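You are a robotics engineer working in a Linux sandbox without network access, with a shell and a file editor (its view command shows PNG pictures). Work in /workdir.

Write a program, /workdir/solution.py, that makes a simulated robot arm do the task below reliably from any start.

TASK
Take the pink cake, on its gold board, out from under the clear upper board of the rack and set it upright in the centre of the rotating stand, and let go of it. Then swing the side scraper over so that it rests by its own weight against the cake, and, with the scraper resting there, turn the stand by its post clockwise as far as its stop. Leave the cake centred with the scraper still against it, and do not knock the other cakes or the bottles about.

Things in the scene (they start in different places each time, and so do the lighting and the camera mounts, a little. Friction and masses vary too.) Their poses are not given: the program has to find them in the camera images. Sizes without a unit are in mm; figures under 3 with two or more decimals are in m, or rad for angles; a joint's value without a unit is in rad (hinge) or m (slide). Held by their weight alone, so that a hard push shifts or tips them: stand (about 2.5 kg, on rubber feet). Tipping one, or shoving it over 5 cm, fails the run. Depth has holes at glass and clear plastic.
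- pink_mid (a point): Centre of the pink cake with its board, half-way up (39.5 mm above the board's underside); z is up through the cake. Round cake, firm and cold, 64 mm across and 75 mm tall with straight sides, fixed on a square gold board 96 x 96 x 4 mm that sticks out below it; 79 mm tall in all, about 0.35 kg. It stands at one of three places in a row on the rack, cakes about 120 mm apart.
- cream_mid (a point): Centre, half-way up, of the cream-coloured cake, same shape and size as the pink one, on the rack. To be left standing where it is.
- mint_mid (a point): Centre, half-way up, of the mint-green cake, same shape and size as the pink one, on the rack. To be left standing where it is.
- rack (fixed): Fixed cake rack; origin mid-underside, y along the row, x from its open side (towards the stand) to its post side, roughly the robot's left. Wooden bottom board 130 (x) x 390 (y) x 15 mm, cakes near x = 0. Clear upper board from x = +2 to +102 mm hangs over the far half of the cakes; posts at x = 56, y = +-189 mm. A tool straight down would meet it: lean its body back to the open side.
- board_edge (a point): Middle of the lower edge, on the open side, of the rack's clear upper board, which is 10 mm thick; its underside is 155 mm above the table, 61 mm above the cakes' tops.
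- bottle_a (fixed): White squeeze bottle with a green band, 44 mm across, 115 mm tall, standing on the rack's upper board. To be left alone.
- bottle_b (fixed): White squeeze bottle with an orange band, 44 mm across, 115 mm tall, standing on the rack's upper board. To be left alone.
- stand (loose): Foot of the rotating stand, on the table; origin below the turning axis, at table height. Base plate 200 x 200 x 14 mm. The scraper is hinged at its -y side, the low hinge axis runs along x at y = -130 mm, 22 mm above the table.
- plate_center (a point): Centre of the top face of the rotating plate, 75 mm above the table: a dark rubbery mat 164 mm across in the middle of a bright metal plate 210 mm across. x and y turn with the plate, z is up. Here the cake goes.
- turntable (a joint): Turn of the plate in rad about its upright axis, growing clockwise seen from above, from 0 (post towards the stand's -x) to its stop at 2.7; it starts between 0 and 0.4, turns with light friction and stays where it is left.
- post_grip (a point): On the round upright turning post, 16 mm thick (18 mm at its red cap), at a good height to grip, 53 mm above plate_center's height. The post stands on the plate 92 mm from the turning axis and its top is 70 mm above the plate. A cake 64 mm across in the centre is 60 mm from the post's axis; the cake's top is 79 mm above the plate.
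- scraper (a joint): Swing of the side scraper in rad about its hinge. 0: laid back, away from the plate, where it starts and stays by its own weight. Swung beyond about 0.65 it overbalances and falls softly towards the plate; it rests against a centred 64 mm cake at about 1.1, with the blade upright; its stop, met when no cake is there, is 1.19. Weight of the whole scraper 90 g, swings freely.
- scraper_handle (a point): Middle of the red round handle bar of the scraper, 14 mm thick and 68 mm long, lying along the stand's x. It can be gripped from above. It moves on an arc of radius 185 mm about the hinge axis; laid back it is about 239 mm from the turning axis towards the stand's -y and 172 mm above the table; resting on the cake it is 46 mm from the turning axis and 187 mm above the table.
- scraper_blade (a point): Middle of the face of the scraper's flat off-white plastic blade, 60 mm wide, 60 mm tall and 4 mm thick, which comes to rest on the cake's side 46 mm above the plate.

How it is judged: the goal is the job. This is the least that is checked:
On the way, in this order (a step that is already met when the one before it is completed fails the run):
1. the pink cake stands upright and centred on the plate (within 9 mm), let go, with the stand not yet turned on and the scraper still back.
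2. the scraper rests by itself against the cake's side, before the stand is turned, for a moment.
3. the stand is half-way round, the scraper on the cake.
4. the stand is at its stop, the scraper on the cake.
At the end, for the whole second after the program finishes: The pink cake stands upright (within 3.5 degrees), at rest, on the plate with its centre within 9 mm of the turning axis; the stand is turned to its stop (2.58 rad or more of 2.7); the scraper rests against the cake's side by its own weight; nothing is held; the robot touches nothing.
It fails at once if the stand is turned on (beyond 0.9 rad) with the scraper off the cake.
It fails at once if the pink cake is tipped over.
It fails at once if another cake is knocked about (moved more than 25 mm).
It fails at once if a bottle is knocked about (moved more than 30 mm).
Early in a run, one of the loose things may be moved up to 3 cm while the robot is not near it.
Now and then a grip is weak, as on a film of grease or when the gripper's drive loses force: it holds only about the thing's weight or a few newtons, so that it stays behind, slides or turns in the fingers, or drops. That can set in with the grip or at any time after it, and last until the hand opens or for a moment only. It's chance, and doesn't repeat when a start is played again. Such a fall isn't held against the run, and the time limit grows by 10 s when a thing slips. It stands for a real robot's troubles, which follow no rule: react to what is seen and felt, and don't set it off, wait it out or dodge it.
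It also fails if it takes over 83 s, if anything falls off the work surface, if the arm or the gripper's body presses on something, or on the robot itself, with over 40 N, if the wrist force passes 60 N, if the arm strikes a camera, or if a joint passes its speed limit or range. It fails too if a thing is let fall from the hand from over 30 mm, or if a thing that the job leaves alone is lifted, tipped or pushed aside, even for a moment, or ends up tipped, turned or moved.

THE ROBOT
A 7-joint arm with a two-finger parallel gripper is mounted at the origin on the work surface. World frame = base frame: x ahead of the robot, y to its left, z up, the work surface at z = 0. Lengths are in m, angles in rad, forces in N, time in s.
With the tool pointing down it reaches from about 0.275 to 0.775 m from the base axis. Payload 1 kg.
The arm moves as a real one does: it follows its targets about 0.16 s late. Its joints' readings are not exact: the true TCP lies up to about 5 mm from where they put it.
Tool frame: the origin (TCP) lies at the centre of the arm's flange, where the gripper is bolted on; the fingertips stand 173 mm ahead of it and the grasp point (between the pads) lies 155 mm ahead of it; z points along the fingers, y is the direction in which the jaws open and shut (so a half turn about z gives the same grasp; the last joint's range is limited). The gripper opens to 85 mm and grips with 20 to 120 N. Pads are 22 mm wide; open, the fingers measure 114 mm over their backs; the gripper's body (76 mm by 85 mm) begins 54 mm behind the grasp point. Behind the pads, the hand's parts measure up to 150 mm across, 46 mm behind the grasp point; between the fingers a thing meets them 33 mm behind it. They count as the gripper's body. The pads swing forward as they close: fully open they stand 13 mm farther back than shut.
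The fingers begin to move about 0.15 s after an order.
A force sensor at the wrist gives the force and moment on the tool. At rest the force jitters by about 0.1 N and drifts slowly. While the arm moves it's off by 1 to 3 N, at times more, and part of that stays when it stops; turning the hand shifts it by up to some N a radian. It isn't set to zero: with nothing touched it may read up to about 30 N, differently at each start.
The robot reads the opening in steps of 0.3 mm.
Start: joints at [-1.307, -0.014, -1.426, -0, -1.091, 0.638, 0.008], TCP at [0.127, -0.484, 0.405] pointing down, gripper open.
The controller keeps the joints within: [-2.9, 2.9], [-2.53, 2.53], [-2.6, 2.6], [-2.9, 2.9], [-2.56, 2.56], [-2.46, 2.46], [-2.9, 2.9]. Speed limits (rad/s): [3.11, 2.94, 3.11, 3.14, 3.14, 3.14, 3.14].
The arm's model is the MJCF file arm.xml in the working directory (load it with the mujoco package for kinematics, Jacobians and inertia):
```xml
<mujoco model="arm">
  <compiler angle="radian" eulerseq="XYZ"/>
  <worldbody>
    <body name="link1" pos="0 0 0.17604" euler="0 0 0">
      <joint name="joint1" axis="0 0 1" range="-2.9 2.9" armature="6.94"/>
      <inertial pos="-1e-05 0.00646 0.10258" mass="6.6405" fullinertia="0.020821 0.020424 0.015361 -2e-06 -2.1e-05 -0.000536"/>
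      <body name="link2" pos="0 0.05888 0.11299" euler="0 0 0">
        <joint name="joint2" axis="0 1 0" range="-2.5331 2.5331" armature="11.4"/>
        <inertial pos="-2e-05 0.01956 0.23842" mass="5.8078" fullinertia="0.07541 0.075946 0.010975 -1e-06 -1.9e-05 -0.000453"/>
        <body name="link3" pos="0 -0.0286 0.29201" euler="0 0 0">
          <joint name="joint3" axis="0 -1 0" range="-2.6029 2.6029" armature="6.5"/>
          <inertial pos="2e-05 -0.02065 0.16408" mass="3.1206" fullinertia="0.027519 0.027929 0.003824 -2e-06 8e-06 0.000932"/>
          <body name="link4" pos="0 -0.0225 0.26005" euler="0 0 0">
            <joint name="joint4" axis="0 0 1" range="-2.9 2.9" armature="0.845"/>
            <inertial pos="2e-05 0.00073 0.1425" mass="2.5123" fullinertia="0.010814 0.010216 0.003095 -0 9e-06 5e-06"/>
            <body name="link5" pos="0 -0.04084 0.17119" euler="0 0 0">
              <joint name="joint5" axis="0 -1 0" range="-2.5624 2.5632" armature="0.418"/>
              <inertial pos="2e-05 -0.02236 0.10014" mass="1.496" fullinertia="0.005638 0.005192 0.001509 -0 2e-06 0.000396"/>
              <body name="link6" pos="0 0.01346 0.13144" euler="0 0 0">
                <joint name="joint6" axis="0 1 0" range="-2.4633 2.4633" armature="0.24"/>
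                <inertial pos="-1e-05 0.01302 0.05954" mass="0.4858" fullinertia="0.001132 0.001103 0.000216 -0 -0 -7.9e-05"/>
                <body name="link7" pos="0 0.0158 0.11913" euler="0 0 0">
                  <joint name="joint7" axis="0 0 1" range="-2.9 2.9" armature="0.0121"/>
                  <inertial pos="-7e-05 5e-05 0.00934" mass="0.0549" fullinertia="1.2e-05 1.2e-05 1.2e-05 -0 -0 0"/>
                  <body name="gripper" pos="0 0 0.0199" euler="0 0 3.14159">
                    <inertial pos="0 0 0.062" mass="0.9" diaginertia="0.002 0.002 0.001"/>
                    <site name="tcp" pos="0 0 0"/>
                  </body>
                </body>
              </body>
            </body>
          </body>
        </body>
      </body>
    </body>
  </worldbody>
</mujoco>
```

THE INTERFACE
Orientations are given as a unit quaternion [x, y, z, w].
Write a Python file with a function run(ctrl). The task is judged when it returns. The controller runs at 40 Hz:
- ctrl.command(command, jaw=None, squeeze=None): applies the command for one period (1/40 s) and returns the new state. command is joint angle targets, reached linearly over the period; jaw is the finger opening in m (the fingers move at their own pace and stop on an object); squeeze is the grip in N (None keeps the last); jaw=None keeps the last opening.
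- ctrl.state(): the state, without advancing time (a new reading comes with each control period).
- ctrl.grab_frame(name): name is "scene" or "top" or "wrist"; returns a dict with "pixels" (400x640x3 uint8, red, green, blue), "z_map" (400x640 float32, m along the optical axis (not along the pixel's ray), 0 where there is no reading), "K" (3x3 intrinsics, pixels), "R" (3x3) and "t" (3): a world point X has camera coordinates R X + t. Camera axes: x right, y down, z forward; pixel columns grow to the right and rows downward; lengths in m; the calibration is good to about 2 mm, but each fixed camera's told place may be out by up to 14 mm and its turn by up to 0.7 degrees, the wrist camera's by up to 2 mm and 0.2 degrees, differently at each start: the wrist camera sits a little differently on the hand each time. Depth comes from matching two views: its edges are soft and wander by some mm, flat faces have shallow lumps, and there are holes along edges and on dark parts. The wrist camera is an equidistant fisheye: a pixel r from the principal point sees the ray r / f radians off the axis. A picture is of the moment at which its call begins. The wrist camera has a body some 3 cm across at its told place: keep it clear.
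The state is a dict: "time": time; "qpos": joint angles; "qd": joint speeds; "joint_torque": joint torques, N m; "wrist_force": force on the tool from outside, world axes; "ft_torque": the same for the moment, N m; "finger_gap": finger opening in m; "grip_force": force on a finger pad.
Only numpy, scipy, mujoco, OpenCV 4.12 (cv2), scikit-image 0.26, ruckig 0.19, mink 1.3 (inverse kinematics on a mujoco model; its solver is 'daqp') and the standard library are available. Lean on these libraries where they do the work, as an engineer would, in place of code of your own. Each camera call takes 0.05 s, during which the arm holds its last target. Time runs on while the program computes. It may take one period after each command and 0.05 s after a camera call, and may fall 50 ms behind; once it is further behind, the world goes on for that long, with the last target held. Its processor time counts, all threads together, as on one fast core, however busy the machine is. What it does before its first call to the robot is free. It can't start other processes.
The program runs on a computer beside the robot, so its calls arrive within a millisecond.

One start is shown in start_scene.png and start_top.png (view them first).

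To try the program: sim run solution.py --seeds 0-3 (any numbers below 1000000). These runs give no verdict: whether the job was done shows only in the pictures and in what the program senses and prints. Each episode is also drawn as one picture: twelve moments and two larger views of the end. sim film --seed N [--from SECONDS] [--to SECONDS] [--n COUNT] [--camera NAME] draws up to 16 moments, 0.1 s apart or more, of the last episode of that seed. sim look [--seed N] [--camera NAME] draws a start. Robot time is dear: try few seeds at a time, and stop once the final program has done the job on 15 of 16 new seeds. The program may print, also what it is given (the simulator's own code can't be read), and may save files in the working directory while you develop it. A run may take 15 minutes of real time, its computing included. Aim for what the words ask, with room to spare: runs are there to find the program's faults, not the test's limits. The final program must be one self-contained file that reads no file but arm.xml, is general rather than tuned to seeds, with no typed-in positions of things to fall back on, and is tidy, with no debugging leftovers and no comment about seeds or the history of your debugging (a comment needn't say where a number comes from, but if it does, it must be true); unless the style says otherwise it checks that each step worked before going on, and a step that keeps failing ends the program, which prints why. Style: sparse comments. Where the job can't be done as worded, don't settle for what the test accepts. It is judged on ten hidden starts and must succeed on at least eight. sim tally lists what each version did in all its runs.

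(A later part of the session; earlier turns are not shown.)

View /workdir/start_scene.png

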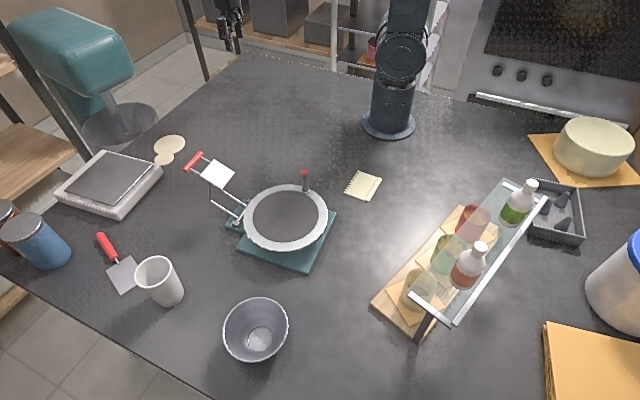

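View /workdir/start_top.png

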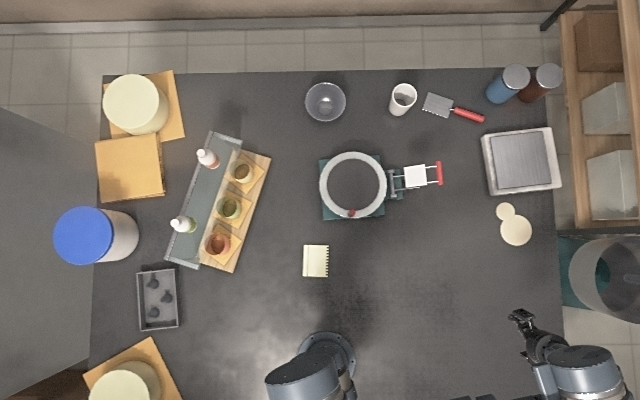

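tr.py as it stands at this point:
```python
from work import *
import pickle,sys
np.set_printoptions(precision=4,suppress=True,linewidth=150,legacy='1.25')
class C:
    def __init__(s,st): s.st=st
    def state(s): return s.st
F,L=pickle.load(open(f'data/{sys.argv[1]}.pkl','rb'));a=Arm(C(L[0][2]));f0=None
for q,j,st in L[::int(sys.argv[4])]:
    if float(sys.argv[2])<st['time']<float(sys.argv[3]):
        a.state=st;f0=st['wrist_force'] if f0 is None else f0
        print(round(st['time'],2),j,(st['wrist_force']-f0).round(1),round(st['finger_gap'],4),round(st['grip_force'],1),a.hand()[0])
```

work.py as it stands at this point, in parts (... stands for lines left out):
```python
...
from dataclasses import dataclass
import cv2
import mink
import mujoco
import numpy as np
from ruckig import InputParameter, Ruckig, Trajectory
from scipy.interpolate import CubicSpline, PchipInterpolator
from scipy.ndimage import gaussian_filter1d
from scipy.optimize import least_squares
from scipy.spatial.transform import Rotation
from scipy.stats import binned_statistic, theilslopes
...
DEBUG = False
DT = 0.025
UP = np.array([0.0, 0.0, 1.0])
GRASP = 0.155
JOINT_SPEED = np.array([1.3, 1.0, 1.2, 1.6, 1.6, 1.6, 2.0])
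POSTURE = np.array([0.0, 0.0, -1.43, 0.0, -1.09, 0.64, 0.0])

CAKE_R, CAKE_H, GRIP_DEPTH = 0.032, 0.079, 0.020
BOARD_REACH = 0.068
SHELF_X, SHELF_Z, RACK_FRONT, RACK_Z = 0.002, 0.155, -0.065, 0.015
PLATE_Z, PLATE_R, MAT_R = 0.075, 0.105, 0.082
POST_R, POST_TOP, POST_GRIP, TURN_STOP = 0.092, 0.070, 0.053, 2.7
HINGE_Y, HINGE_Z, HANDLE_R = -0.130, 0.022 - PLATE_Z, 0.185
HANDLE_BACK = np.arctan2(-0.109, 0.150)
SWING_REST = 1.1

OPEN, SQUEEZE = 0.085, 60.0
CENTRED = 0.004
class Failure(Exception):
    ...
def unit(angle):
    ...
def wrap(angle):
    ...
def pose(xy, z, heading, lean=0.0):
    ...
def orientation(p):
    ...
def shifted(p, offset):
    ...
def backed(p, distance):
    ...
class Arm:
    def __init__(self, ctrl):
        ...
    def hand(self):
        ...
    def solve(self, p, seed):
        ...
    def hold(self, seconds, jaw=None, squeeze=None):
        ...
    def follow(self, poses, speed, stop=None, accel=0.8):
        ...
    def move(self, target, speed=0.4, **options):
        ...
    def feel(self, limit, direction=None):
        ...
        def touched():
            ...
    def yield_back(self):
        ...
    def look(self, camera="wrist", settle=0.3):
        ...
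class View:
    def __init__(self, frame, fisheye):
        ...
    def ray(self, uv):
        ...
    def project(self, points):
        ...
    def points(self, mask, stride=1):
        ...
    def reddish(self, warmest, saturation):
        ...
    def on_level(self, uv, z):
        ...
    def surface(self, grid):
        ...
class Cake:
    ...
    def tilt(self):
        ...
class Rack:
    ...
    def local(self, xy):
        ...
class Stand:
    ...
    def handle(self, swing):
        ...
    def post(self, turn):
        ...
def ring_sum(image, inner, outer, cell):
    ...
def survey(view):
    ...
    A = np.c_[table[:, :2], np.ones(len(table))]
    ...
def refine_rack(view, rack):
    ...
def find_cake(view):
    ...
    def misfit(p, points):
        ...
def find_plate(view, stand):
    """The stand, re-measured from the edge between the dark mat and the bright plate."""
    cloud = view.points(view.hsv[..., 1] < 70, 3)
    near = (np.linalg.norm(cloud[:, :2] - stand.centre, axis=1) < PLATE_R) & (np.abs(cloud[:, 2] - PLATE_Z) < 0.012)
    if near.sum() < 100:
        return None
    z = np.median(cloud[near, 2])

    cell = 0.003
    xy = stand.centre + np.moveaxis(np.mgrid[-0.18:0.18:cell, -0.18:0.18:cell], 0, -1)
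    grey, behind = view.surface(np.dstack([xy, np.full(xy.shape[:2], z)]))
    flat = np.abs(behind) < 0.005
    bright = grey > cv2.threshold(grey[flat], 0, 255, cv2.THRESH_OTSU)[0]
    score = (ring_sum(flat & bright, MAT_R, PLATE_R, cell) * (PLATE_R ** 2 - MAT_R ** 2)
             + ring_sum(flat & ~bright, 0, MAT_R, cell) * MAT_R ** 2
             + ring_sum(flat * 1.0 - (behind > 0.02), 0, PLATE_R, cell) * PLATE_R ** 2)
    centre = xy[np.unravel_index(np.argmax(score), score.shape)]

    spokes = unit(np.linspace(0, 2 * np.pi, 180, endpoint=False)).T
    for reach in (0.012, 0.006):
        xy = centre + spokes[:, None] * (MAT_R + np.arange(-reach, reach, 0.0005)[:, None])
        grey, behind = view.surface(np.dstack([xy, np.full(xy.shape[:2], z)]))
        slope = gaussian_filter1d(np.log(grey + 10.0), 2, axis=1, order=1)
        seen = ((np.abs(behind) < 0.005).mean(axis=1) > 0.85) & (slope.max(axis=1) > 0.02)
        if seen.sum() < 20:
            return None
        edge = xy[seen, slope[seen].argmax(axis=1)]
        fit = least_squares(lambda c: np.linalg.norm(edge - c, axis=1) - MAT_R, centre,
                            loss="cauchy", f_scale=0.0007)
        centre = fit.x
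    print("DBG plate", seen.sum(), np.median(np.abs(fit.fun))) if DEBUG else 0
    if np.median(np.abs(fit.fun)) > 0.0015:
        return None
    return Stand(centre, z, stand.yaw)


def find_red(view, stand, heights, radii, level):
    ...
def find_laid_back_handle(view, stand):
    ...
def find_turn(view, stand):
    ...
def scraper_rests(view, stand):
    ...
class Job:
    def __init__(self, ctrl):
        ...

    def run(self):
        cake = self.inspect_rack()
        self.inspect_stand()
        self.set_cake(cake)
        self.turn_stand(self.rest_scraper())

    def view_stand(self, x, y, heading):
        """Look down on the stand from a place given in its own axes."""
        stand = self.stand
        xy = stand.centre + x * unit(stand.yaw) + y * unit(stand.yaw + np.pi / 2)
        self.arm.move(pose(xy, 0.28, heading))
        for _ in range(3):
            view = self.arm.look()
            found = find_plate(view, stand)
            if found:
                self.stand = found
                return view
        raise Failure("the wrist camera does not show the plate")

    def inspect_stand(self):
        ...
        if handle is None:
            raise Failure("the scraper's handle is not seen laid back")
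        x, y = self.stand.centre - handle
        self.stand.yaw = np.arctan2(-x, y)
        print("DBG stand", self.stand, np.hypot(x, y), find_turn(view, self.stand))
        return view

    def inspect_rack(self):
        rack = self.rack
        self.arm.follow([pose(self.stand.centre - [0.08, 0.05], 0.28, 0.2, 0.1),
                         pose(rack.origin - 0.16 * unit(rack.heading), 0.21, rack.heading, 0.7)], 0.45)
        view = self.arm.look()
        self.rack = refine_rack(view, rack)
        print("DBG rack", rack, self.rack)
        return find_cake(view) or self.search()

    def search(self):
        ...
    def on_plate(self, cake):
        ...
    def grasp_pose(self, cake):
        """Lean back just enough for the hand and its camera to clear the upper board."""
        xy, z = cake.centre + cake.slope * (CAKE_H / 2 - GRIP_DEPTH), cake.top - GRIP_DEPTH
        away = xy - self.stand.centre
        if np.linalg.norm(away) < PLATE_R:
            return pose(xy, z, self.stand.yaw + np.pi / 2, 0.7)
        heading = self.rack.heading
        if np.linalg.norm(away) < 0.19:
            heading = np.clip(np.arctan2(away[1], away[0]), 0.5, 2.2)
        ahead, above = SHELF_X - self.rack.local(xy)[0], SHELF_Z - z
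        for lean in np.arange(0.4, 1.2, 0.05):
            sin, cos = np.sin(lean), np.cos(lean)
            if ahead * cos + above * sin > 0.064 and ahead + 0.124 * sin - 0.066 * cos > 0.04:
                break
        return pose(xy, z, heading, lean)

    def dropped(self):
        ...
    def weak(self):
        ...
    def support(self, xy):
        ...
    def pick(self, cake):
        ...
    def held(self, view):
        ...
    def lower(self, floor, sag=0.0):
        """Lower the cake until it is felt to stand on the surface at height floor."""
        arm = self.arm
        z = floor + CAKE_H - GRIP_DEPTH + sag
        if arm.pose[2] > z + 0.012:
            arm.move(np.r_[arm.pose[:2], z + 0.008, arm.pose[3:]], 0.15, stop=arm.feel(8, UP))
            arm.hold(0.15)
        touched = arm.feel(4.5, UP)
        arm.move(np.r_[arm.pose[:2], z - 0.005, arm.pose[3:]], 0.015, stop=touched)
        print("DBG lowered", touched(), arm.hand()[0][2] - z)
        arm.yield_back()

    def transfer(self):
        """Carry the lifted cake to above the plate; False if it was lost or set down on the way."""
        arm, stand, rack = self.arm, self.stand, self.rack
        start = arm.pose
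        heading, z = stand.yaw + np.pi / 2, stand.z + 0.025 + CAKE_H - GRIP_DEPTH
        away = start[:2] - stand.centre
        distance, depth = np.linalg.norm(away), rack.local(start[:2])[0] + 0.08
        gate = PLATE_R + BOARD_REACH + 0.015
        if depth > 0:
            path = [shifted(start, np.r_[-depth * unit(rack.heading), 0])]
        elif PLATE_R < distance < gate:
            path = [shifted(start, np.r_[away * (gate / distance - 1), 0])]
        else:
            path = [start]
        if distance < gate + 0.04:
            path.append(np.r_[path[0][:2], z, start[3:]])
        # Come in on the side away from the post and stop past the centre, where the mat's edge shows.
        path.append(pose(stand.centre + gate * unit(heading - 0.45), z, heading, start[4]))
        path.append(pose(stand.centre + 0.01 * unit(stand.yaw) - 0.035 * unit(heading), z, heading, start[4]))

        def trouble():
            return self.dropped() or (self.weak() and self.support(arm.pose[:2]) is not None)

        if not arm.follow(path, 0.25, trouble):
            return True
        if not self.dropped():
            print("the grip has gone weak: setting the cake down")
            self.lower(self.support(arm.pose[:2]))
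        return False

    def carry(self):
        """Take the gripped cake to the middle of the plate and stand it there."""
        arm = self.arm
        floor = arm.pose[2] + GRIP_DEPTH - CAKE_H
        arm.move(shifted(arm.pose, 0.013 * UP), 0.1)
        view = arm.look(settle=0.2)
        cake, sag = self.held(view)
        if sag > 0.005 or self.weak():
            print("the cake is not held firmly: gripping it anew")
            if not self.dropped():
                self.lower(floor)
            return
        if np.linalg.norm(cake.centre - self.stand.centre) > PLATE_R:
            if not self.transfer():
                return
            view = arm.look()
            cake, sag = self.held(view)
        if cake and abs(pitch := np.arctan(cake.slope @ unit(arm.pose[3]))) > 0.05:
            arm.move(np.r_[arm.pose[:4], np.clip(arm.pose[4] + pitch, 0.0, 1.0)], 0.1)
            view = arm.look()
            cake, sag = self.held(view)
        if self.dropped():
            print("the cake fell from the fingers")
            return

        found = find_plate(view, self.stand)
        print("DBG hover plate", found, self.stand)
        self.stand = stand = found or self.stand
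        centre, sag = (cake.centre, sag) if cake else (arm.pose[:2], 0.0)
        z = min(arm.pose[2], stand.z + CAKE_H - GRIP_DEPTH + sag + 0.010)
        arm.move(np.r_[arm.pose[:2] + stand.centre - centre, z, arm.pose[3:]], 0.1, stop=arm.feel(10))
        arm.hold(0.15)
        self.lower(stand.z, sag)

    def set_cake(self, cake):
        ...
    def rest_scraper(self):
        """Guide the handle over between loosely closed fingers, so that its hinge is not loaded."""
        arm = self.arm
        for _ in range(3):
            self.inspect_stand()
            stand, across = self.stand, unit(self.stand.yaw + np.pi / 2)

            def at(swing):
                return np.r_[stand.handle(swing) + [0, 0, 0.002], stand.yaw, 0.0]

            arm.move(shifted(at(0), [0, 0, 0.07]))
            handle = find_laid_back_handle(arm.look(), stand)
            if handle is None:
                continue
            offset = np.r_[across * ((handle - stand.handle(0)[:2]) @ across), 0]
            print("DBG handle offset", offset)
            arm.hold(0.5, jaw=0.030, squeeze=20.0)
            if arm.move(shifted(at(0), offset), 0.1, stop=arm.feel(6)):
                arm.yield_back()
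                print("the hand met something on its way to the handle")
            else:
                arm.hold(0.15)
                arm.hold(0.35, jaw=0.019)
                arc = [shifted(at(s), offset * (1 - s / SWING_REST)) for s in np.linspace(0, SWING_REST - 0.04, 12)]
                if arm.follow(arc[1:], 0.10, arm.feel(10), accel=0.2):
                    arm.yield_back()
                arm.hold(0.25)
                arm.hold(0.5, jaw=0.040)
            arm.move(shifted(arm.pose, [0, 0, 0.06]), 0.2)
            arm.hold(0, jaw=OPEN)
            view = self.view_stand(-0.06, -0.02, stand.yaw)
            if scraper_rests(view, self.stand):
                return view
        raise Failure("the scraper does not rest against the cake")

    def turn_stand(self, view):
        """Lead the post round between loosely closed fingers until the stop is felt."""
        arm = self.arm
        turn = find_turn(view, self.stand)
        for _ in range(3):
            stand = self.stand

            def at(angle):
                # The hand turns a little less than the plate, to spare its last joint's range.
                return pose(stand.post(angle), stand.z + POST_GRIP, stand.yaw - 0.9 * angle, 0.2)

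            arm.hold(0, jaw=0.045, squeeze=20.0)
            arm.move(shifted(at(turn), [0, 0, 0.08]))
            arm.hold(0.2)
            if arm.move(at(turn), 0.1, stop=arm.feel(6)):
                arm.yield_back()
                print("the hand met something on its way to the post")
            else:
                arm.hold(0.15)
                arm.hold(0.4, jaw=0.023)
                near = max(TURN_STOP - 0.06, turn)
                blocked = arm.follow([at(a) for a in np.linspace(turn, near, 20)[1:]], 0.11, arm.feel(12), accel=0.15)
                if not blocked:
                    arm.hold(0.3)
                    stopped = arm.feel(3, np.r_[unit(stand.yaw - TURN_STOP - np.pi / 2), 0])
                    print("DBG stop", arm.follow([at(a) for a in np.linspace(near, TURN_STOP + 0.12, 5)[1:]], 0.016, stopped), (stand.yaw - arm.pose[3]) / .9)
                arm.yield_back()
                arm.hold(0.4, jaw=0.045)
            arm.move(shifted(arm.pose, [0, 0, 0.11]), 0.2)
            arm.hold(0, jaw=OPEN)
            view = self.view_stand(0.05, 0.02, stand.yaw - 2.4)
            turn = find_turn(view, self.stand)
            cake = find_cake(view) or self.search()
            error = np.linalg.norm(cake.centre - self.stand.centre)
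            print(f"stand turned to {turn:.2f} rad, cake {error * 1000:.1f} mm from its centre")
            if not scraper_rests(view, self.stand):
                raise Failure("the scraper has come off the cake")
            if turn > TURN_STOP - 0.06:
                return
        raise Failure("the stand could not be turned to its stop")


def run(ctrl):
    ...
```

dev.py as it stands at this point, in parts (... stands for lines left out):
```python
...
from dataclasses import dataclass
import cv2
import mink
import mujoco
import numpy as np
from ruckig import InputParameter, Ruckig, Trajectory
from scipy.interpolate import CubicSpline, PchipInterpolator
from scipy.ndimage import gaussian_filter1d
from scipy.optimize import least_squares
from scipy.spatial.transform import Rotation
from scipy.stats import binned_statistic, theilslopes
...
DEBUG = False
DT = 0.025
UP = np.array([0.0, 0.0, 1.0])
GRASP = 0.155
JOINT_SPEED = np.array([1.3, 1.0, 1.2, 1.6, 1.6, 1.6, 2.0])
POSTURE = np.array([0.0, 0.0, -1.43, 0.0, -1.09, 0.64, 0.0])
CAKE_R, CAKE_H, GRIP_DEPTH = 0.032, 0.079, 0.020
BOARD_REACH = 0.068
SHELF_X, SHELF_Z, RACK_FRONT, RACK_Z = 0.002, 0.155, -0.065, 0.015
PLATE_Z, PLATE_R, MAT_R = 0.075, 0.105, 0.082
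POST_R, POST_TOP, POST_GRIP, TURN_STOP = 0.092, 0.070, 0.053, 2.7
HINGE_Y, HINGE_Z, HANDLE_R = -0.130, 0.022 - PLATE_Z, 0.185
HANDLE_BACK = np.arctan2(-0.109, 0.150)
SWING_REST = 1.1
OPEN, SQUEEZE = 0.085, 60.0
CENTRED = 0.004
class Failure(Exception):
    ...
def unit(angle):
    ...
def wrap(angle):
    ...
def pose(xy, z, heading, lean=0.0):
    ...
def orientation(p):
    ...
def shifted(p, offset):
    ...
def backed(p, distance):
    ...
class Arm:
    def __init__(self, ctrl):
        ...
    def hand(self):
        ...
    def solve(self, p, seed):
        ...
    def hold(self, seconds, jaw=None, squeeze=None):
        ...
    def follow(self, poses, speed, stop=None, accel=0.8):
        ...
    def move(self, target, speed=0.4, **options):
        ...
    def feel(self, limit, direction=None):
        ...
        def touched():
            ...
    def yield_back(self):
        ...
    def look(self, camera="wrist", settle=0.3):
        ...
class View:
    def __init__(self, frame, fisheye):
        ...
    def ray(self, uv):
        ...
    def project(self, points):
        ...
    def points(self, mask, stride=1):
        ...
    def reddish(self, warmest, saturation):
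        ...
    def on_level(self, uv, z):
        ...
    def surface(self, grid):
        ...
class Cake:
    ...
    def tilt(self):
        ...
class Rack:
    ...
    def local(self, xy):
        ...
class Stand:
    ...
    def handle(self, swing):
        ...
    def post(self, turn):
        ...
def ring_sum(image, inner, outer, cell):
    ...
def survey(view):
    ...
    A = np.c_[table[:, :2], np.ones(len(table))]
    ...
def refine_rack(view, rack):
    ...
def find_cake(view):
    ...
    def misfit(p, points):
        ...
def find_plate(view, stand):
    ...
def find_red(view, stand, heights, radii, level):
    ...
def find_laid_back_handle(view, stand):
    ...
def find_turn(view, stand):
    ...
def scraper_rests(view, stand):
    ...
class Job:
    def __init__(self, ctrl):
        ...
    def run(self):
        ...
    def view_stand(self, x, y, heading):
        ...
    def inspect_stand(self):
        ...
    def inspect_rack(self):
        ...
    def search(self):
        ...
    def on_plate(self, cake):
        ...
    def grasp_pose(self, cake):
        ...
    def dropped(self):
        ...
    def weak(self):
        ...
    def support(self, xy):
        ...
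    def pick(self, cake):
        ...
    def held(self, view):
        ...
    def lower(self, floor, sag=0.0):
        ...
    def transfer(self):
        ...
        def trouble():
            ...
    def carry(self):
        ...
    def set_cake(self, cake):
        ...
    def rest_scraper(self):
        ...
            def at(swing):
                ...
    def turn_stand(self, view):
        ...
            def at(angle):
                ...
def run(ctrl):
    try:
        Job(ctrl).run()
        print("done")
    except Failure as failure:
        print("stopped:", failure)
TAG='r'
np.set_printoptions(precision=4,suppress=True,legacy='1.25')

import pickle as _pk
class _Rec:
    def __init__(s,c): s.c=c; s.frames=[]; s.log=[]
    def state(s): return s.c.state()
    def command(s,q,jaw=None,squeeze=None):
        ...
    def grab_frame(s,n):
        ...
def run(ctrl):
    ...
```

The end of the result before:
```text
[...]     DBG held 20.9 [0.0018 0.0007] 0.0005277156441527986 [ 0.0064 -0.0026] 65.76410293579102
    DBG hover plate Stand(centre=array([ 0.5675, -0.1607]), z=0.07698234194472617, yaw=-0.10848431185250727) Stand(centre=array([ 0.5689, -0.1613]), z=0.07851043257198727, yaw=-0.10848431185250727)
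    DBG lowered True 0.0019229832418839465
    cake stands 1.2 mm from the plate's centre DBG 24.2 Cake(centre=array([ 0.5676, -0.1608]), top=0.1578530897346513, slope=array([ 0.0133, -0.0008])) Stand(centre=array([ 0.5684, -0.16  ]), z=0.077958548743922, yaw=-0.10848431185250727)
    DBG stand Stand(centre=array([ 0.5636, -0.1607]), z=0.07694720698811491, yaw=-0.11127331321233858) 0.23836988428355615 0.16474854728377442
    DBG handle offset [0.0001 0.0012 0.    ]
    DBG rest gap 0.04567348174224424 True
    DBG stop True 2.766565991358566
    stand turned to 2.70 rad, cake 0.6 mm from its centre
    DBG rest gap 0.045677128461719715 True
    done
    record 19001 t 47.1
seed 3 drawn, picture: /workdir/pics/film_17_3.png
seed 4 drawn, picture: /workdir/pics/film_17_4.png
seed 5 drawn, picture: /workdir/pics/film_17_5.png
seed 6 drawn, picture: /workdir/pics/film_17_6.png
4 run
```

```bash
cd /workdir; cat > t8.py <<'E'
from work import *
import pickle
ims=[]
for k,i in (('r3',5),('r4',8),('r5',5),('r19001',5)):
    F,L=pickle.load(open(f'data/{k}.pkl','rb'))
    s,r=survey(View(F[0][2],False));s=find_plate(View(F[2][2],True),s);s=find_plate(View(F[i+1][2],True),s)
    v=View(F[i][2],True);cell=.0008
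    xy = s.centre + np.moveaxis(np.mgrid[-0.16:0.16:cell, -0.16:0.16:cell], 0, -1)
    g,b=v.surface(np.dstack([xy,np.full(xy.shape[:2],s.z)]))
    d=cv2.applyColorMap(np.clip(b/.02*127+128,0,255).astype(np.uint8),cv2.COLORMAP_TURBO)
    ims.append(np.hstack([v.rgb[...,::-1],np.dstack([g]*3),d]))
    f=np.array([l[2]['wrist_force'] for l in L]);t=np.array([l[2]['time'] for l in L]);n=np.linalg.norm(f-np.median(f,0),axis=1);print(k,[(round(a,2),round(b,1)) for a,b in zip(t[n>8].tolist(),n[n>8].tolist())])
cv2.imwrite('pics/v.png',np.vstack(ims))
E
python t8.py; python tr.py r5 13.2 16 2
```

View /workdir/pics/v.png

```text
r3 [(9.53, 18.1), (15.72, 11.6), (15.75, 16.7), (15.78, 14.4), (15.8, 13.4), (15.82, 13.4), (15.85, 13.2), (15.88, 13.2), (15.9, 13.2), (15.93, 13.2), (15.95, 12.4), (15.97, 11.2), (16.0, 11.0), (16.02, 11.0), (16.05, 11.0), (16.07, 10.9), (20.43, 19.9), (20.45, 17.6), (22.62, 14.2), (22.65, 14.2), (22.68, 14.5), (22.7, 14.2), (22.73, 13.8), (22.75, 13.6), (22.77, 13.6), (22.8, 13.6), (22.82, 13.7), (22.85, 13.7), (22.88, 13.6), (22.9, 13.7), (22.93, 13.7), (22.95, 13.7)]
r4 [(9.3, 23.3), (15.9, 14.8), (21.12, 9.1), (21.15, 9.2), (21.18, 8.6), (25.85, 17.1), (27.98, 11.3), (28.0, 12.1), (28.02, 11.7), (28.05, 10.9), (28.07, 10.7), (28.1, 10.9), (28.12, 10.7), (28.15, 10.7), (28.18, 10.8), (28.2, 10.8), (28.23, 10.8), (28.25, 10.7), (28.27, 10.2), (28.3, 9.5)]
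r5 [(9.43, 20.3), (15.1, 10.5), (15.12, 19.6), (15.15, 20.0), (15.18, 20.2), (15.2, 19.9), (15.22, 20.1), (15.25, 20.0), (15.28, 20.0), (15.3, 20.1), (15.32, 20.0), (15.35, 20.0), (15.38, 20.0), (15.4, 20.0), (15.43, 20.0), (15.45, 19.8)]
r19001 [(9.47, 15.7), (15.32, 16.7), (15.35, 19.0), (15.38, 18.7), (15.4, 18.5), (15.43, 18.7), (15.45, 18.6), (15.47, 18.7), (15.5, 18.6), (15.53, 18.6), (15.55, 18.5), (15.57, 18.6), (15.6, 18.5), (15.62, 18.7), (15.65, 18.6), (20.07, 21.9), (22.27, 11.2), (22.3, 17.4), (22.32, 15.8), (22.35, 16.2), (22.38, 16.0), (22.4, 15.2), (22.43, 15.0), (22.45, 15.1), (22.48, 15.2), (22.5, 15.0), (22.52, 15.0), (22.55, 14.9), (22.57, 15.0), (22.6, 14.9), (22.62, 14.3)]
13.22 None [0. 0. 0.] 0.0624 65.7 [ 0.5473 -0.1708  0.1588]
13.28 None [ 0.1 -0.2  0. ] 0.0624 65.7 [ 0.5473 -0.1709  0.1588]
13.32 None [ 0.2 -0.1 -0.1] 0.0624 65.7 [ 0.5474 -0.171   0.1588]
13.43 None [ 0.1 -0.2  0.1] 0.0624 65.7 [ 0.5474 -0.1713  0.1587]
13.47 None [ 0.1 -0.1  0.2] 0.0624 65.7 [ 0.5473 -0.1715  0.1587]
13.53 None [-0.1 -0.1 -0. ] 0.0624 65.7 [ 0.5473 -0.1717  0.1586]
13.57 None [-0.1 -0.1 -0.1] 0.0624 65.7 [ 0.5473 -0.1718  0.1586]
13.62 None [-0.  -0.2  0.2] 0.0624 65.7 [ 0.5473 -0.1718  0.1586]
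13.68 None [ 0.2 -0.9  0.4] 0.0624 65.7 [ 0.5475 -0.1716  0.1577]
13.72 None [ 1.1 -1.2  0.1] 0.0624 65.7 [ 0.547  -0.1702  0.1558]
13.78 None [ 0.2 -0.9  0.2] 0.0624 65.7 [ 0.5451 -0.1672  0.1538]
13.82 None [-0.1 -0.6 -0.2] 0.0624 65.7 [ 0.5427 -0.1629  0.1521]
13.88 None [-0.4 -0.7  0.1] 0.0624 65.7 [ 0.5405 -0.1579  0.1508]
13.93 None [0.  0.2 0.5] 0.0624 65.7 [ 0.5386 -0.1528  0.1497]
13.97 None [0.1 0.2 0.1] 0.0624 65.7 [ 0.537  -0.148   0.1489]
14.03 None [-0.1  0.3 -0.2] 0.0624 65.7 [ 0.5357 -0.1438  0.1481]
14.07 None [-0.6  0.5 -0.2] 0.0624 65.7 [ 0.5345 -0.1405  0.1476]
14.12 None [-0.7  0.8  0.3] 0.0624 65.7 [ 0.5338 -0.1383  0.1471]
14.18 None [-0.3  0.7  0.1] 0.0624 65.7 [ 0.5335 -0.1372  0.1469]
14.22 None [0.  0.3 0.3] 0.0624 65.7 [ 0.5335 -0.1368  0.1467]
14.28 None [ 0.2 -0.1  0. ] 0.0624 65.7 [ 0.5337 -0.1367  0.1465]
14.32 None [ 0.2 -0.2  0.1] 0.0624 65.7 [ 0.5337 -0.1367  0.1465]
14.38 None [ 0.1 -0.1  0. ] 0.0624 65.7 [ 0.5337 -0.1367  0.1464]
14.43 None [ 0.2 -0.1  0.2] 0.0624 65.7 [ 0.5338 -0.1367  0.1464]
14.47 None [ 0.1 -0.2  0.1] 0.0624 65.7 [ 0.5339 -0.1367  0.1462]
14.53 None [-0.  -0.1  0.3] 0.0624 65.7 [ 0.5339 -0.1367  0.146 ]
14.57 None [ 0.1 -0.1  0.3] 0.0624 65.7 [ 0.5338 -0.1366  0.1457]
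14.62 None [0.3 0.2 0.3] 0.0624 65.7 [ 0.5338 -0.1365  0.1454]
14.68 None [-0.1 -0.1  0.2] 0.0624 65.7 [ 0.5338 -0.1365  0.145 ]
14.72 None [-0.   0.   0.4] 0.0624 65.7 [ 0.5337 -0.1365  0.1446]
14.78 None [-0.1 -0.2  0.6] 0.0624 65.7 [ 0.5337 -0.1364  0.1443]
14.82 None [-0.1 -0.2  0.7] 0.0624 65.7 [ 0.5337 -0.1364  0.1435]
14.88 None [ 0.  -0.   0.5] 0.0624 65.7 [ 0.5335 -0.1362  0.1425]
14.93 None [ 0.2 -0.5  0.3] 0.0624 65.7 [ 0.5333 -0.1361  0.1412]
14.97 None [ 0.2 -0.   0.6] 0.0624 65.7 [ 0.5331 -0.1359  0.1399]
15.03 None [0.  0.4 0.4] 0.0624 65.7 [ 0.5329 -0.1358  0.1387]
15.07 None [0.  0.3 0.3] 0.0624 65.7 [ 0.533  -0.1359  0.1376]
15.12 None [-0.3 -4.9 23. ] 0.0624 67.0 [ 0.5329 -0.1358  0.1373]
15.18 None [-0.2 -4.6 23.6] 0.0624 67.1 [ 0.5329 -0.1358  0.1373]
15.22 None [-0.4 -4.6 23.5] 0.0624 67.1 [ 0.5329 -0.1358  0.1373]
15.28 None [-0.4 -4.7 23.4] 0.0624 67.1 [ 0.5329 -0.1358  0.1373]
15.32 0.085 [-0.4 -4.6 23.4] 0.0624 67.1 [ 0.5329 -0.1358  0.1373]
15.38 0.085 [-0.4 -4.7 23.4] 0.0624 67.1 [ 0.5329 -0.1358  0.1373]
15.43 0.085 [-0.3 -4.6 23.4] 0.0624 67.1 [ 0.5329 -0.1358  0.1373]
15.47 0.085 [0.6 0.  2.7] 0.0649 0.0 [ 0.5329 -0.1357  0.1369]
15.53 0.085 [-0.3  0.1  3.7] 0.0718 0.0 [ 0.5329 -0.1357  0.137 ]
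15.57 0.085 [ 0.1 -0.2  4.2] 0.0785 0.0 [ 0.5329 -0.1357  0.137 ]
15.62 0.085 [ 0.  -0.4  4.3] 0.0844 0.0 [ 0.5329 -0.1357  0.137 ]
15.68 0.085 [ 0.  -0.3  4. ] 0.085 0.0 [ 0.5329 -0.1357  0.137 ]
15.72 0.085 [-0.1 -0.1  3.8] 0.085 0.0 [ 0.5329 -0.1357  0.137 ]
15.78 0.085 [-0.  -0.1  3.8] 0.085 0.0 [ 0.5329 -0.1357  0.137 ]
15.82 None [-0.1 -0.1  3.9] 0.085 0.0 [ 0.5329 -0.1357  0.137 ]
15.88 None [-0.  -0.   3.9] 0.085 0.0 [ 0.5329 -0.1357  0.137 ]
15.93 None [-0.1 -0.   4. ] 0.085 0.0 [ 0.5329 -0.1357  0.137 ]
15.97 None [ 0.  -0.1  4. ] 0.085 0.0 [ 0.5329 -0.1357  0.137 ]
```

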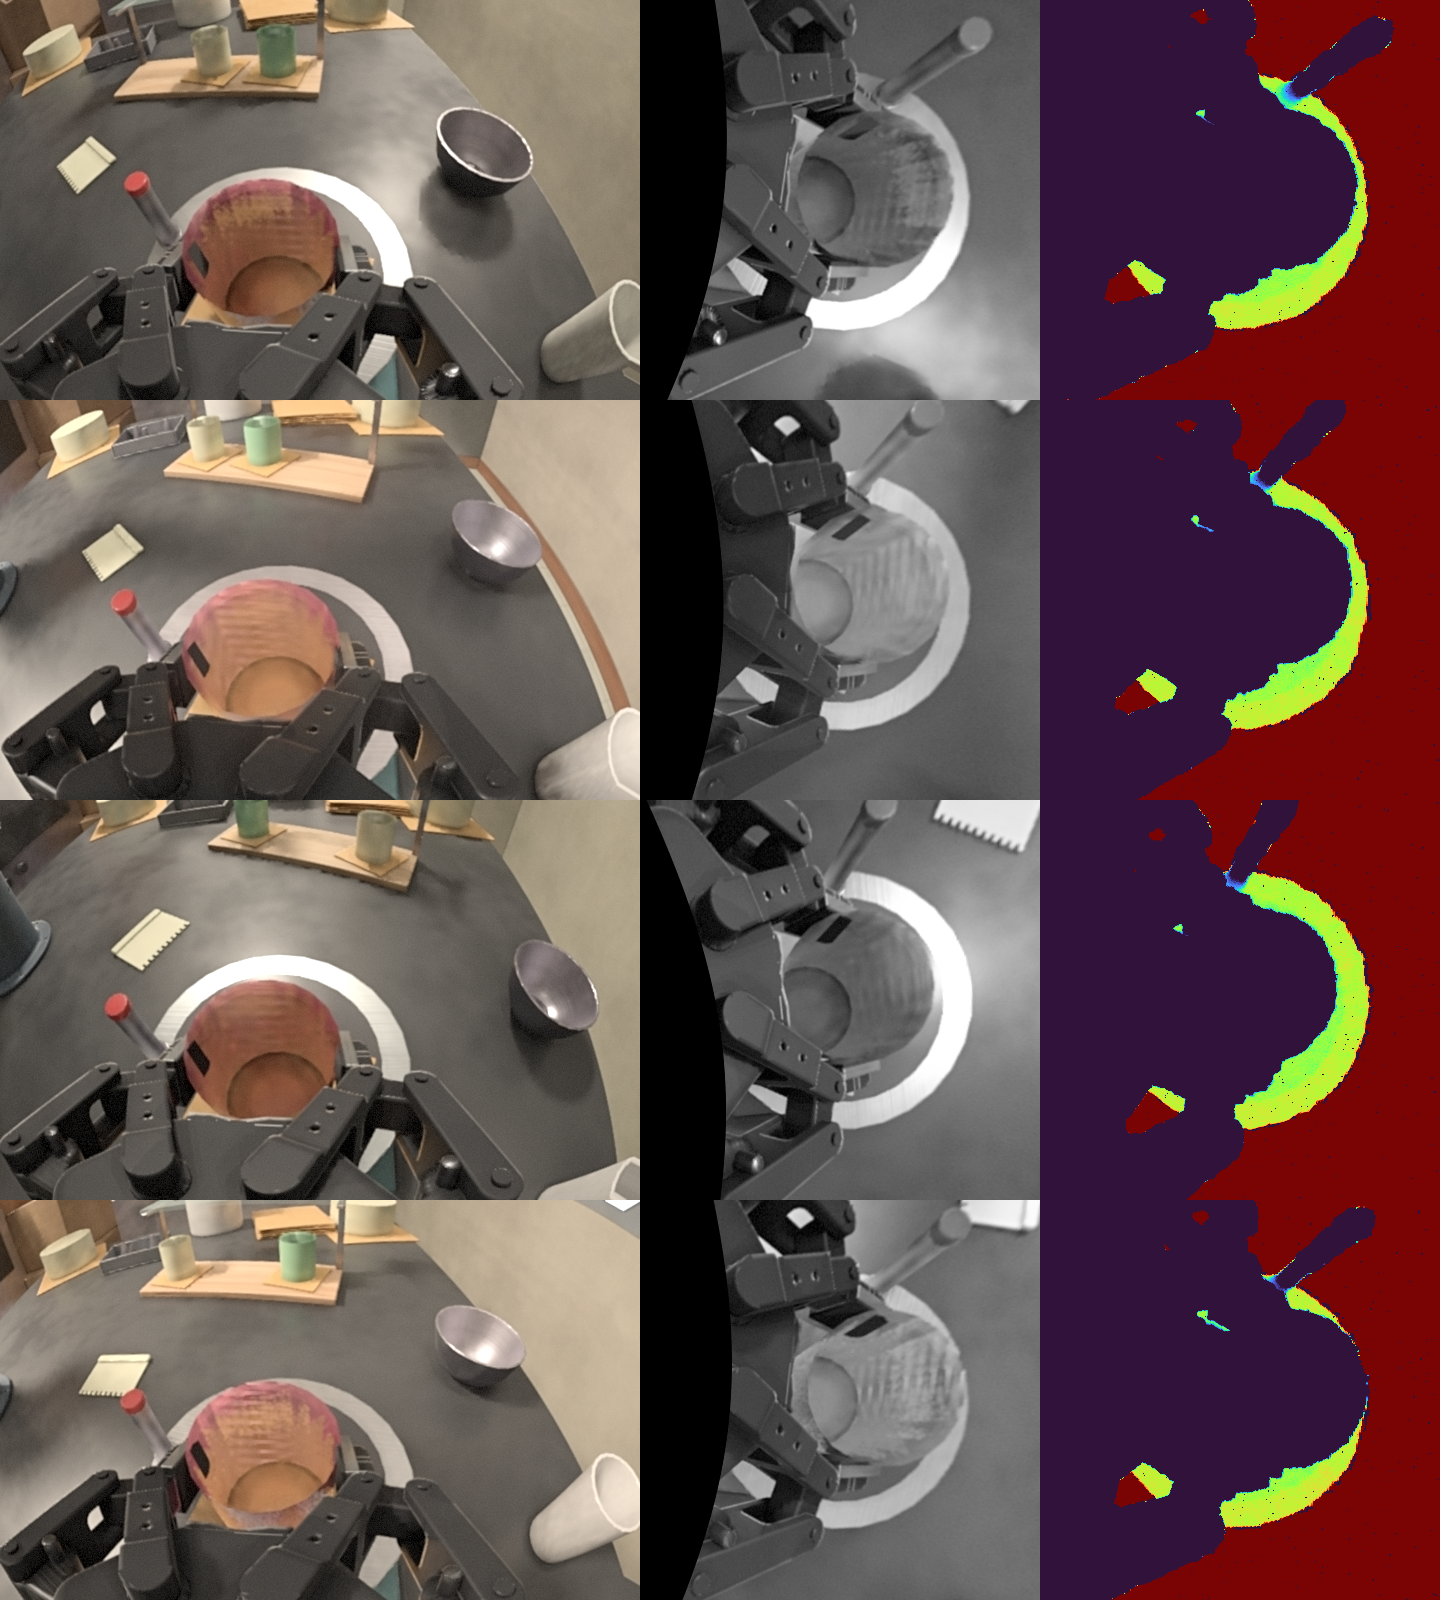

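```bash
cd /workdir; python - <<'E'
s=open('work.py').read()
def rep(a,b):
    global s
    assert a in s,a
    s=s.replace(a,b)
def between(a,b,new):
    global s
    i=s.index(a);j=s.index(b,i);s=s[:i]+new+s[j:]
rep("        # Come in on the side away from the post and stop past the centre, where the mat's edge shows.\n","        # Come in on the side away from the post.\n")
rep("stand.centre + 0.01 * unit(stand.yaw) - 0.035 * unit(heading), z","stand.centre + 0.01 * unit(stand.yaw), z")
rep("if seen.sum() < 20:","if seen.sum() < 35:")
rep("SHELF_X - self.rack.local(xy)[0], SHELF_Z - z","SHELF_X - self.rack.local(xy)[0], SHELF_GAP + GRIP_DEPTH")
rep("SHELF_X, SHELF_Z, RACK_FRONT, RACK_Z = 0.002, 0.155, -0.065, 0.015","SHELF_X, SHELF_Z, SHELF_GAP = 0.002, 0.155, 0.061\nRACK_FRONT, RACK_Z = -0.065, 0.015")
between("    def view_stand","    def inspect_rack",'''    def view_plate(self, viewpoint):
        self.arm.move(viewpoint)
        for _ in range(3):
            view = self.arm.look()
            if found := find_plate(view, self.stand):
                self.stand = found
                return view
        raise Failure("the wrist camera does not show the plate")

    def view_stand(self, x, y, heading):
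        """Look down on the stand from a place given in its own axes."""
        stand = self.stand
        xy = stand.centre + x * unit(stand.yaw) + y * unit(stand.yaw + np.pi / 2)
        return self.view_plate(pose(xy, 0.28, stand.yaw + heading))

    def inspect_stand(self):
        """Measure the stand, and its yaw from the laid-back handle."""
        view = self.view_stand(-0.045, -0.07, 0.0)
        handle = find_laid_back_handle(view, self.stand)
        if handle is None:
            raise Failure("the scraper's handle is not seen laid back")
        x, y = self.stand.centre - handle
        self.stand.yaw = np.arctan2(-x, y)
        print("DBG stand", self.stand, np.hypot(x, y), find_turn(view, self.stand))

''')
rep("self.view_stand(-0.06, -0.02, stand.yaw)","self.view_stand(-0.06, -0.02, 0.0)")
rep("self.view_stand(0.05, 0.02, stand.yaw - 2.4)","self.view_stand(0.05, 0.02, -2.4)")
rep('''        self.set_cake(cake)
''','''        # Seen with the hand turned as for placing, the arm's and the camera's errors cancel.
        placing = pose(self.stand.centre, PLATE_Z + CAKE_H - GRIP_DEPTH, self.stand.yaw + np.pi / 2, 0.9)
        self.view_plate(backed(placing, 0.14))
        self.set_cake(cake)
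''')
rep("z + 0.008, arm.pose[3:]], 0.15","z + 0.007, arm.pose[3:]], 0.15")
rep("z - 0.005, arm.pose[3:]], 0.015","z - 0.005, arm.pose[3:]], 0.009")
rep("sag + 0.010)","sag + 0.008)")
open('work.py','w').write(s)
E
cat > inj.py <<'E'

_tr=Job.transfer
_done=[]
def _transfer(self):
    if _done: return _tr(self)
    _done.append(1)
    c=self.arm.ctrl; cmd=c.command; k=int(abs(c.frames[0][2]['t'][0]*1e6))%100000
    mode,where=PLAN[{642:0,29061:1,12577:2,3024:3,13851:4,6564:5}[k]]
    st={'n':0}
    def command(q,jaw=None,squeeze=None):
        xy=self.arm.hand()[0][:2]
        if st['n']==0 and (self.rack.local(xy)[0]<where if where<0 else np.linalg.norm(xy-self.stand.centre)<where):
            st['n']=1;print('INJECT',mode,self.arm.hand()[0],self.arm.state['time'])
        if st['n']:
            st['n']+=1
            if mode=='drop':
                if st['n']<9: jaw=0.068
                elif st['n']==14: jaw=0.0
        if jaw==OPEN: c.command=cmd
        s=dict(cmd(q,jaw=jaw,squeeze=squeeze))
        if st['n']: s['grip_force']=10. if mode=='weak' else 65.
        return s
    c.command=command
    return _tr(self)
Job.transfer=_transfer
E
cat > goi.sh <<'E'
(cat work.py; echo "TAG='i'; PLAN=$2"; echo "np.set_printoptions(precision=4,suppress=True,legacy='1.25')"; cat rec.py inj.py) > devi.py; sim run devi.py --seeds $1
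E
sh goi.sh 0-3 "[('drop',-0.025),('weak',-0.09),('drop',0.25),('drop',0.10)]"
```

```text
seed 0: ran (49.0 s)
  peaks (forces smoothed over 0.04 s; joint_speed as a share of its limit): {'wrist_N': 14.44, 'joint_speed': 0.6}
  printed:
    DBG rack Rack(origin=array([0.5172, 0.2856]), heading=1.1926470700048402) Rack(origin=array([0.5163, 0.2834]), heading=1.2068314670497304)
    DBG stand Stand(centre=array([ 0.5348, -0.1035]), z=0.07395272391671642, yaw=0.05118198654843457) 0.2402792896303108 0.25220300852423483
    DBG pick 9.9 Cake(centre=array([0.5031, 0.2888]), top=0.09315276659516404, slope=array([ 0.0076, -0.0016])) [0.0003 0.0142] [0.5033 0.2887 0.0732 1.2068 0.9   ]
    DBG grip 0.062444 65.62132358551025
    DBG held 12.4 [ 0.0013 -0.0006] -0.0003424640803240675 [ 0.0071 -0.0072] 65.74221968650818
    INJECT drop [0.4905 0.2652 0.0875] 12.95
    DBG pick 16.6 Cake(centre=array([0.4921, 0.1495]), top=0.07731828391710797, slope=array([0.003, 0.001])) [-0.1337 -0.0251] [0.4922 0.1495 0.0573 1.2068 0.4   ]
    DBG grip 0.062712 63.71398687362671
    DBG held 19.1 [ 0.0014 -0.0004] -0.0001981251954984442 [ 0.0071 -0.0024] 66.18086457252502
    DBG held 21.5 [0.0015 0.0002] -0.00021237955139258302 [ 0.0089 -0.0013] 66.1508059501648
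    DBG hover plate Stand(centre=array([ 0.5388, -0.1046]), z=0.07403145771747649, yaw=0.05118198654843457) Stand(centre=array([ 0.5399, -0.1034]), z=0.07503568043201442, yaw=0.05118198654843457)
    DBG lowered True 0.0013073743115854242
    cake stands 2.4 mm from the plate's centre DBG 25.1 Cake(centre=array([ 0.5366, -0.1052]), top=0.1537715602244097, slope=array([ 0.0072, -0.0022])) Stand(centre=array([ 0.5385, -0.1038]), z=0.07378518917173102, yaw=0.05118198654843457)
    DBG stand Stand(centre=array([ 0.5349, -0.1031]), z=0.07322171845257996, yaw=0.051350599350670705) 0.2402334545757029 0.25526002693597105
    DBG handle offset [ 0.     -0.0004  0.    ]
    DBG rest gap 0.04823466064625579 True
    DBG stop True 2.781257172423793
    stand turned to 2.70 rad, cake 2.8 mm from its centre
    DBG rest gap 0.045351394229870806 True
    done
    record 0 t 47.7
seed 1: ran (51.38 s)
  peaks (forces smoothed over 0.04 s; joint_speed as a share of its limit): {'wrist_N': 18.16, 'joint_speed': 0.6}
  printed:
    DBG rack Rack(origin=array([0.4916, 0.3354]), heading=1.437855405702029) Rack(origin=array([0.4898, 0.3221]), heading=1.4418361007817382)
    DBG stand Stand(centre=array([ 0.5628, -0.1528]), z=0.07535410995129027, yaw=0.14219968681374182) 0.23821488928729506 0.20500511335358707
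    DBG pick 10.9 Cake(centre=array([0.6168, 0.3028]), top=0.09527422684904993, slope=array([-0.0021, -0.0025])) [-0.0028 -0.1285] [0.6168 0.3028 0.0753 1.4418 0.85  ]
    DBG grip 0.062444 65.54513812065125
    DBG held 13.4 [-0.0004  0.0003] 0.0008368889752455588 [ 0.0035 -0.003 ] 65.80981492996216
    INJECT weak [0.6062 0.2139 0.0901] 14.2
    the grip has gone weak: setting the cake down
    DBG lowered True 0.0021171145901239252
    DBG pick 18.9 Cake(centre=array([0.6079, 0.1666]), top=0.07954549304802827, slope=array([ 0.0075, -0.0008])) [-0.1391 -0.1371] [0.608  0.1665 0.0595 1.4418 0.4   ]
    DBG grip 0.062712 63.66316080093384
    DBG held 21.5 [-0.0001  0.0008] 0.0008861572562291198 [ 0.0025 -0.0076] 66.2464427947998
    DBG held 23.8 [-0.0004  0.0007] 0.00072123484342837 [ 0.0087 -0.0059] 66.25174641609192
    DBG hover plate Stand(centre=array([ 0.5654, -0.1554]), z=0.07514567233573105, yaw=0.14219968681374182) Stand(centre=array([ 0.5666, -0.1549]), z=0.07681247588414208, yaw=0.14219968681374182)
    DBG lowered True 0.0012138425459257696
    cake stands 2.4 mm from the plate's centre DBG 27.4 Cake(centre=array([ 0.5638, -0.1565]), top=0.15555363692087742, slope=array([ 0.002 , -0.0042])) Stand(centre=array([ 0.5653, -0.1546]), z=0.07554678677845778, yaw=0.14219968681374182)
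    DBG stand Stand(centre=array([ 0.5634, -0.1526]), z=0.07491713237434433, yaw=0.13607946466666812) 0.239502817444903 0.18294146637373965
    DBG handle offset [ 0.0001 -0.0006  0.    ]
    DBG rest gap 0.04762508177187242 True
    DBG stop True 2.788602762956406
    stand turned to 2.70 rad, cake 2.8 mm from its centre
    DBG rest gap 0.045144249761236696 True
    done
    record 1 t 50.075
seed 2: ran (50.48 s)
  peaks (forces smoothed over 0.04 s; joint_speed as a share of its limit): {'wrist_N': 13.32, 'joint_speed': 0.6}
  printed:
    DBG rack Rack(origin=array([0.5004, 0.2889]), heading=1.2223020723988696) Rack(origin=array([0.4986, 0.284 ]), heading=1.2227984295171224)
    DBG stand Stand(centre=array([ 0.5735, -0.1201]), z=0.0748257663016631, yaw=-0.12491468801632895) 0.23767048128547472 0.03754407313088737
    DBG pick 10.0 Cake(centre=array([0.4854, 0.2873]), top=0.09405178268688638, slope=array([ 0.0107, -0.0052])) [-0.0014  0.0136] [0.4856 0.2872 0.0741 1.2228 0.9   ]
    DBG grip 0.062444 65.61743974685669
    DBG held 12.5 [ 0.0011 -0.0003] 0.0005683715612925938 [0.0092 0.0034] 65.76526165008545
    INJECT drop [0.5613 0.1271 0.1249] 13.9
    DBG pick 17.6 Cake(centre=array([0.6518, 0.0532]), top=0.07878334106776672, slope=array([0.0123, 0.0005])) [-0.1647 -0.2227] [0.652  0.0532 0.0588 1.165  0.4   ]
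    DBG grip 0.062712 65.4307472705841
    DBG held 20.1 [0.0014 0.0001] 0.0004853127963779791 [ 0.0065 -0.012 ] 66.26425981521606
    DBG held 22.8 [0.0013 0.0005] 0.0005139771520594749 [ 0.0071 -0.0089] 66.39042019844055
    DBG hover plate Stand(centre=array([ 0.5775, -0.1199]), z=0.07418515298333533, yaw=-0.12491468801632895) Stand(centre=array([ 0.5777, -0.1198]), z=0.07579122749770001, yaw=-0.12491468801632895)
    DBG lowered True 0.0011301706713002513
    cake stands 2.1 mm from the plate's centre DBG 26.4 Cake(centre=array([ 0.5758, -0.1207]), top=0.15431478716364985, slope=array([0.0103, 0.0043])) Stand(centre=array([ 0.5774, -0.1194]), z=0.07446370143762368, yaw=-0.12491468801632895)
    DBG stand Stand(centre=array([ 0.5734, -0.1196]), z=0.07393255805911708, yaw=-0.1255872222597313) 0.2385188350680317 0.0428108779834413
    DBG handle offset [0.0002 0.0012 0.    ]
    DBG rest gap 0.04717985738839942 True
    DBG stop True 2.7641174611810277
    stand turned to 2.70 rad, cake 2.4 mm from its centre
    DBG rest gap 0.044878542915143635 True
    done
    record 2 t 49.175
seed 3: ran (43.52 s, 0.07 s of it while the program computed)
  peaks (forces smoothed over 0.04 s; joint_speed as a share of its limit): {'wrist_N': 12.18, 'joint_speed': 0.46}
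  printed:
    DBG rack Rack(origin=array([0.4805, 0.2731]), heading=1.3489797051886436) Rack(origin=array([0.4831, 0.2846]), heading=1.347562549009518)
    DBG stand Stand(centre=array([ 0.5636, -0.1368]), z=0.0756282579304306, yaw=-0.1434510492314175) 0.23860297960590224 0.2799067613148565
    DBG pick 10.1 Cake(centre=array([0.3601, 0.3127]), top=0.09498904258083225, slope=array([ 0.0124, -0.0011])) [0.0002 0.1262] [0.3604 0.3127 0.075  1.3476 0.9   ]
    DBG grip 0.062444 65.68441987037659
    DBG held 12.7 [ 0.0011 -0.    ] -0.0009935806126603747 [-0.     -0.0024] 65.7708728313446
    INJECT drop [ 0.6361 -0.0714  0.1606] 15.475
    DBG held 16.2 [ 0.001  -0.0004] 0.025684405478054645 [ 0.0042 -0.0031] 65.0
    DBG hover plate None Stand(centre=array([ 0.5671, -0.1364]), z=0.07731856756359326, yaw=-0.1434510492314175)
    DBG lowered True 3.5683820574033964e-05
    cake stands 2.7 mm from the plate's centre DBG 19.1 Cake(centre=array([ 0.5647, -0.1364]), top=0.1566551563144186, slope=array([-0.0017, -0.0048])) Stand(centre=array([ 0.5674, -0.1363]), z=0.07706724665802572, yaw=-0.1434510492314175)
    DBG stand Stand(centre=array([ 0.5639, -0.1364]), z=0.07488562261606446, yaw=-0.14393462753400085) 0.23921518485721507 0.2835037523176758
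    DBG handle offset [0.0001 0.0006 0.    ]
    DBG rest gap 0.04646394121886996 True
    DBG stop True 2.7690145215361035
    stand turned to 2.69 rad, cake 2.9 mm from its centre
    DBG rest gap 0.04527322797564913 True
    done
    record 3 t 42.15
seed 0 drawn, picture: /workdir/pics/film_21_0.png
seed 1 drawn, picture: /workdir/pics/film_21_1.png
seed 2 drawn, picture: /workdir/pics/film_21_2.png
seed 3 drawn, picture: /workdir/pics/film_21_3.png
4 run
```

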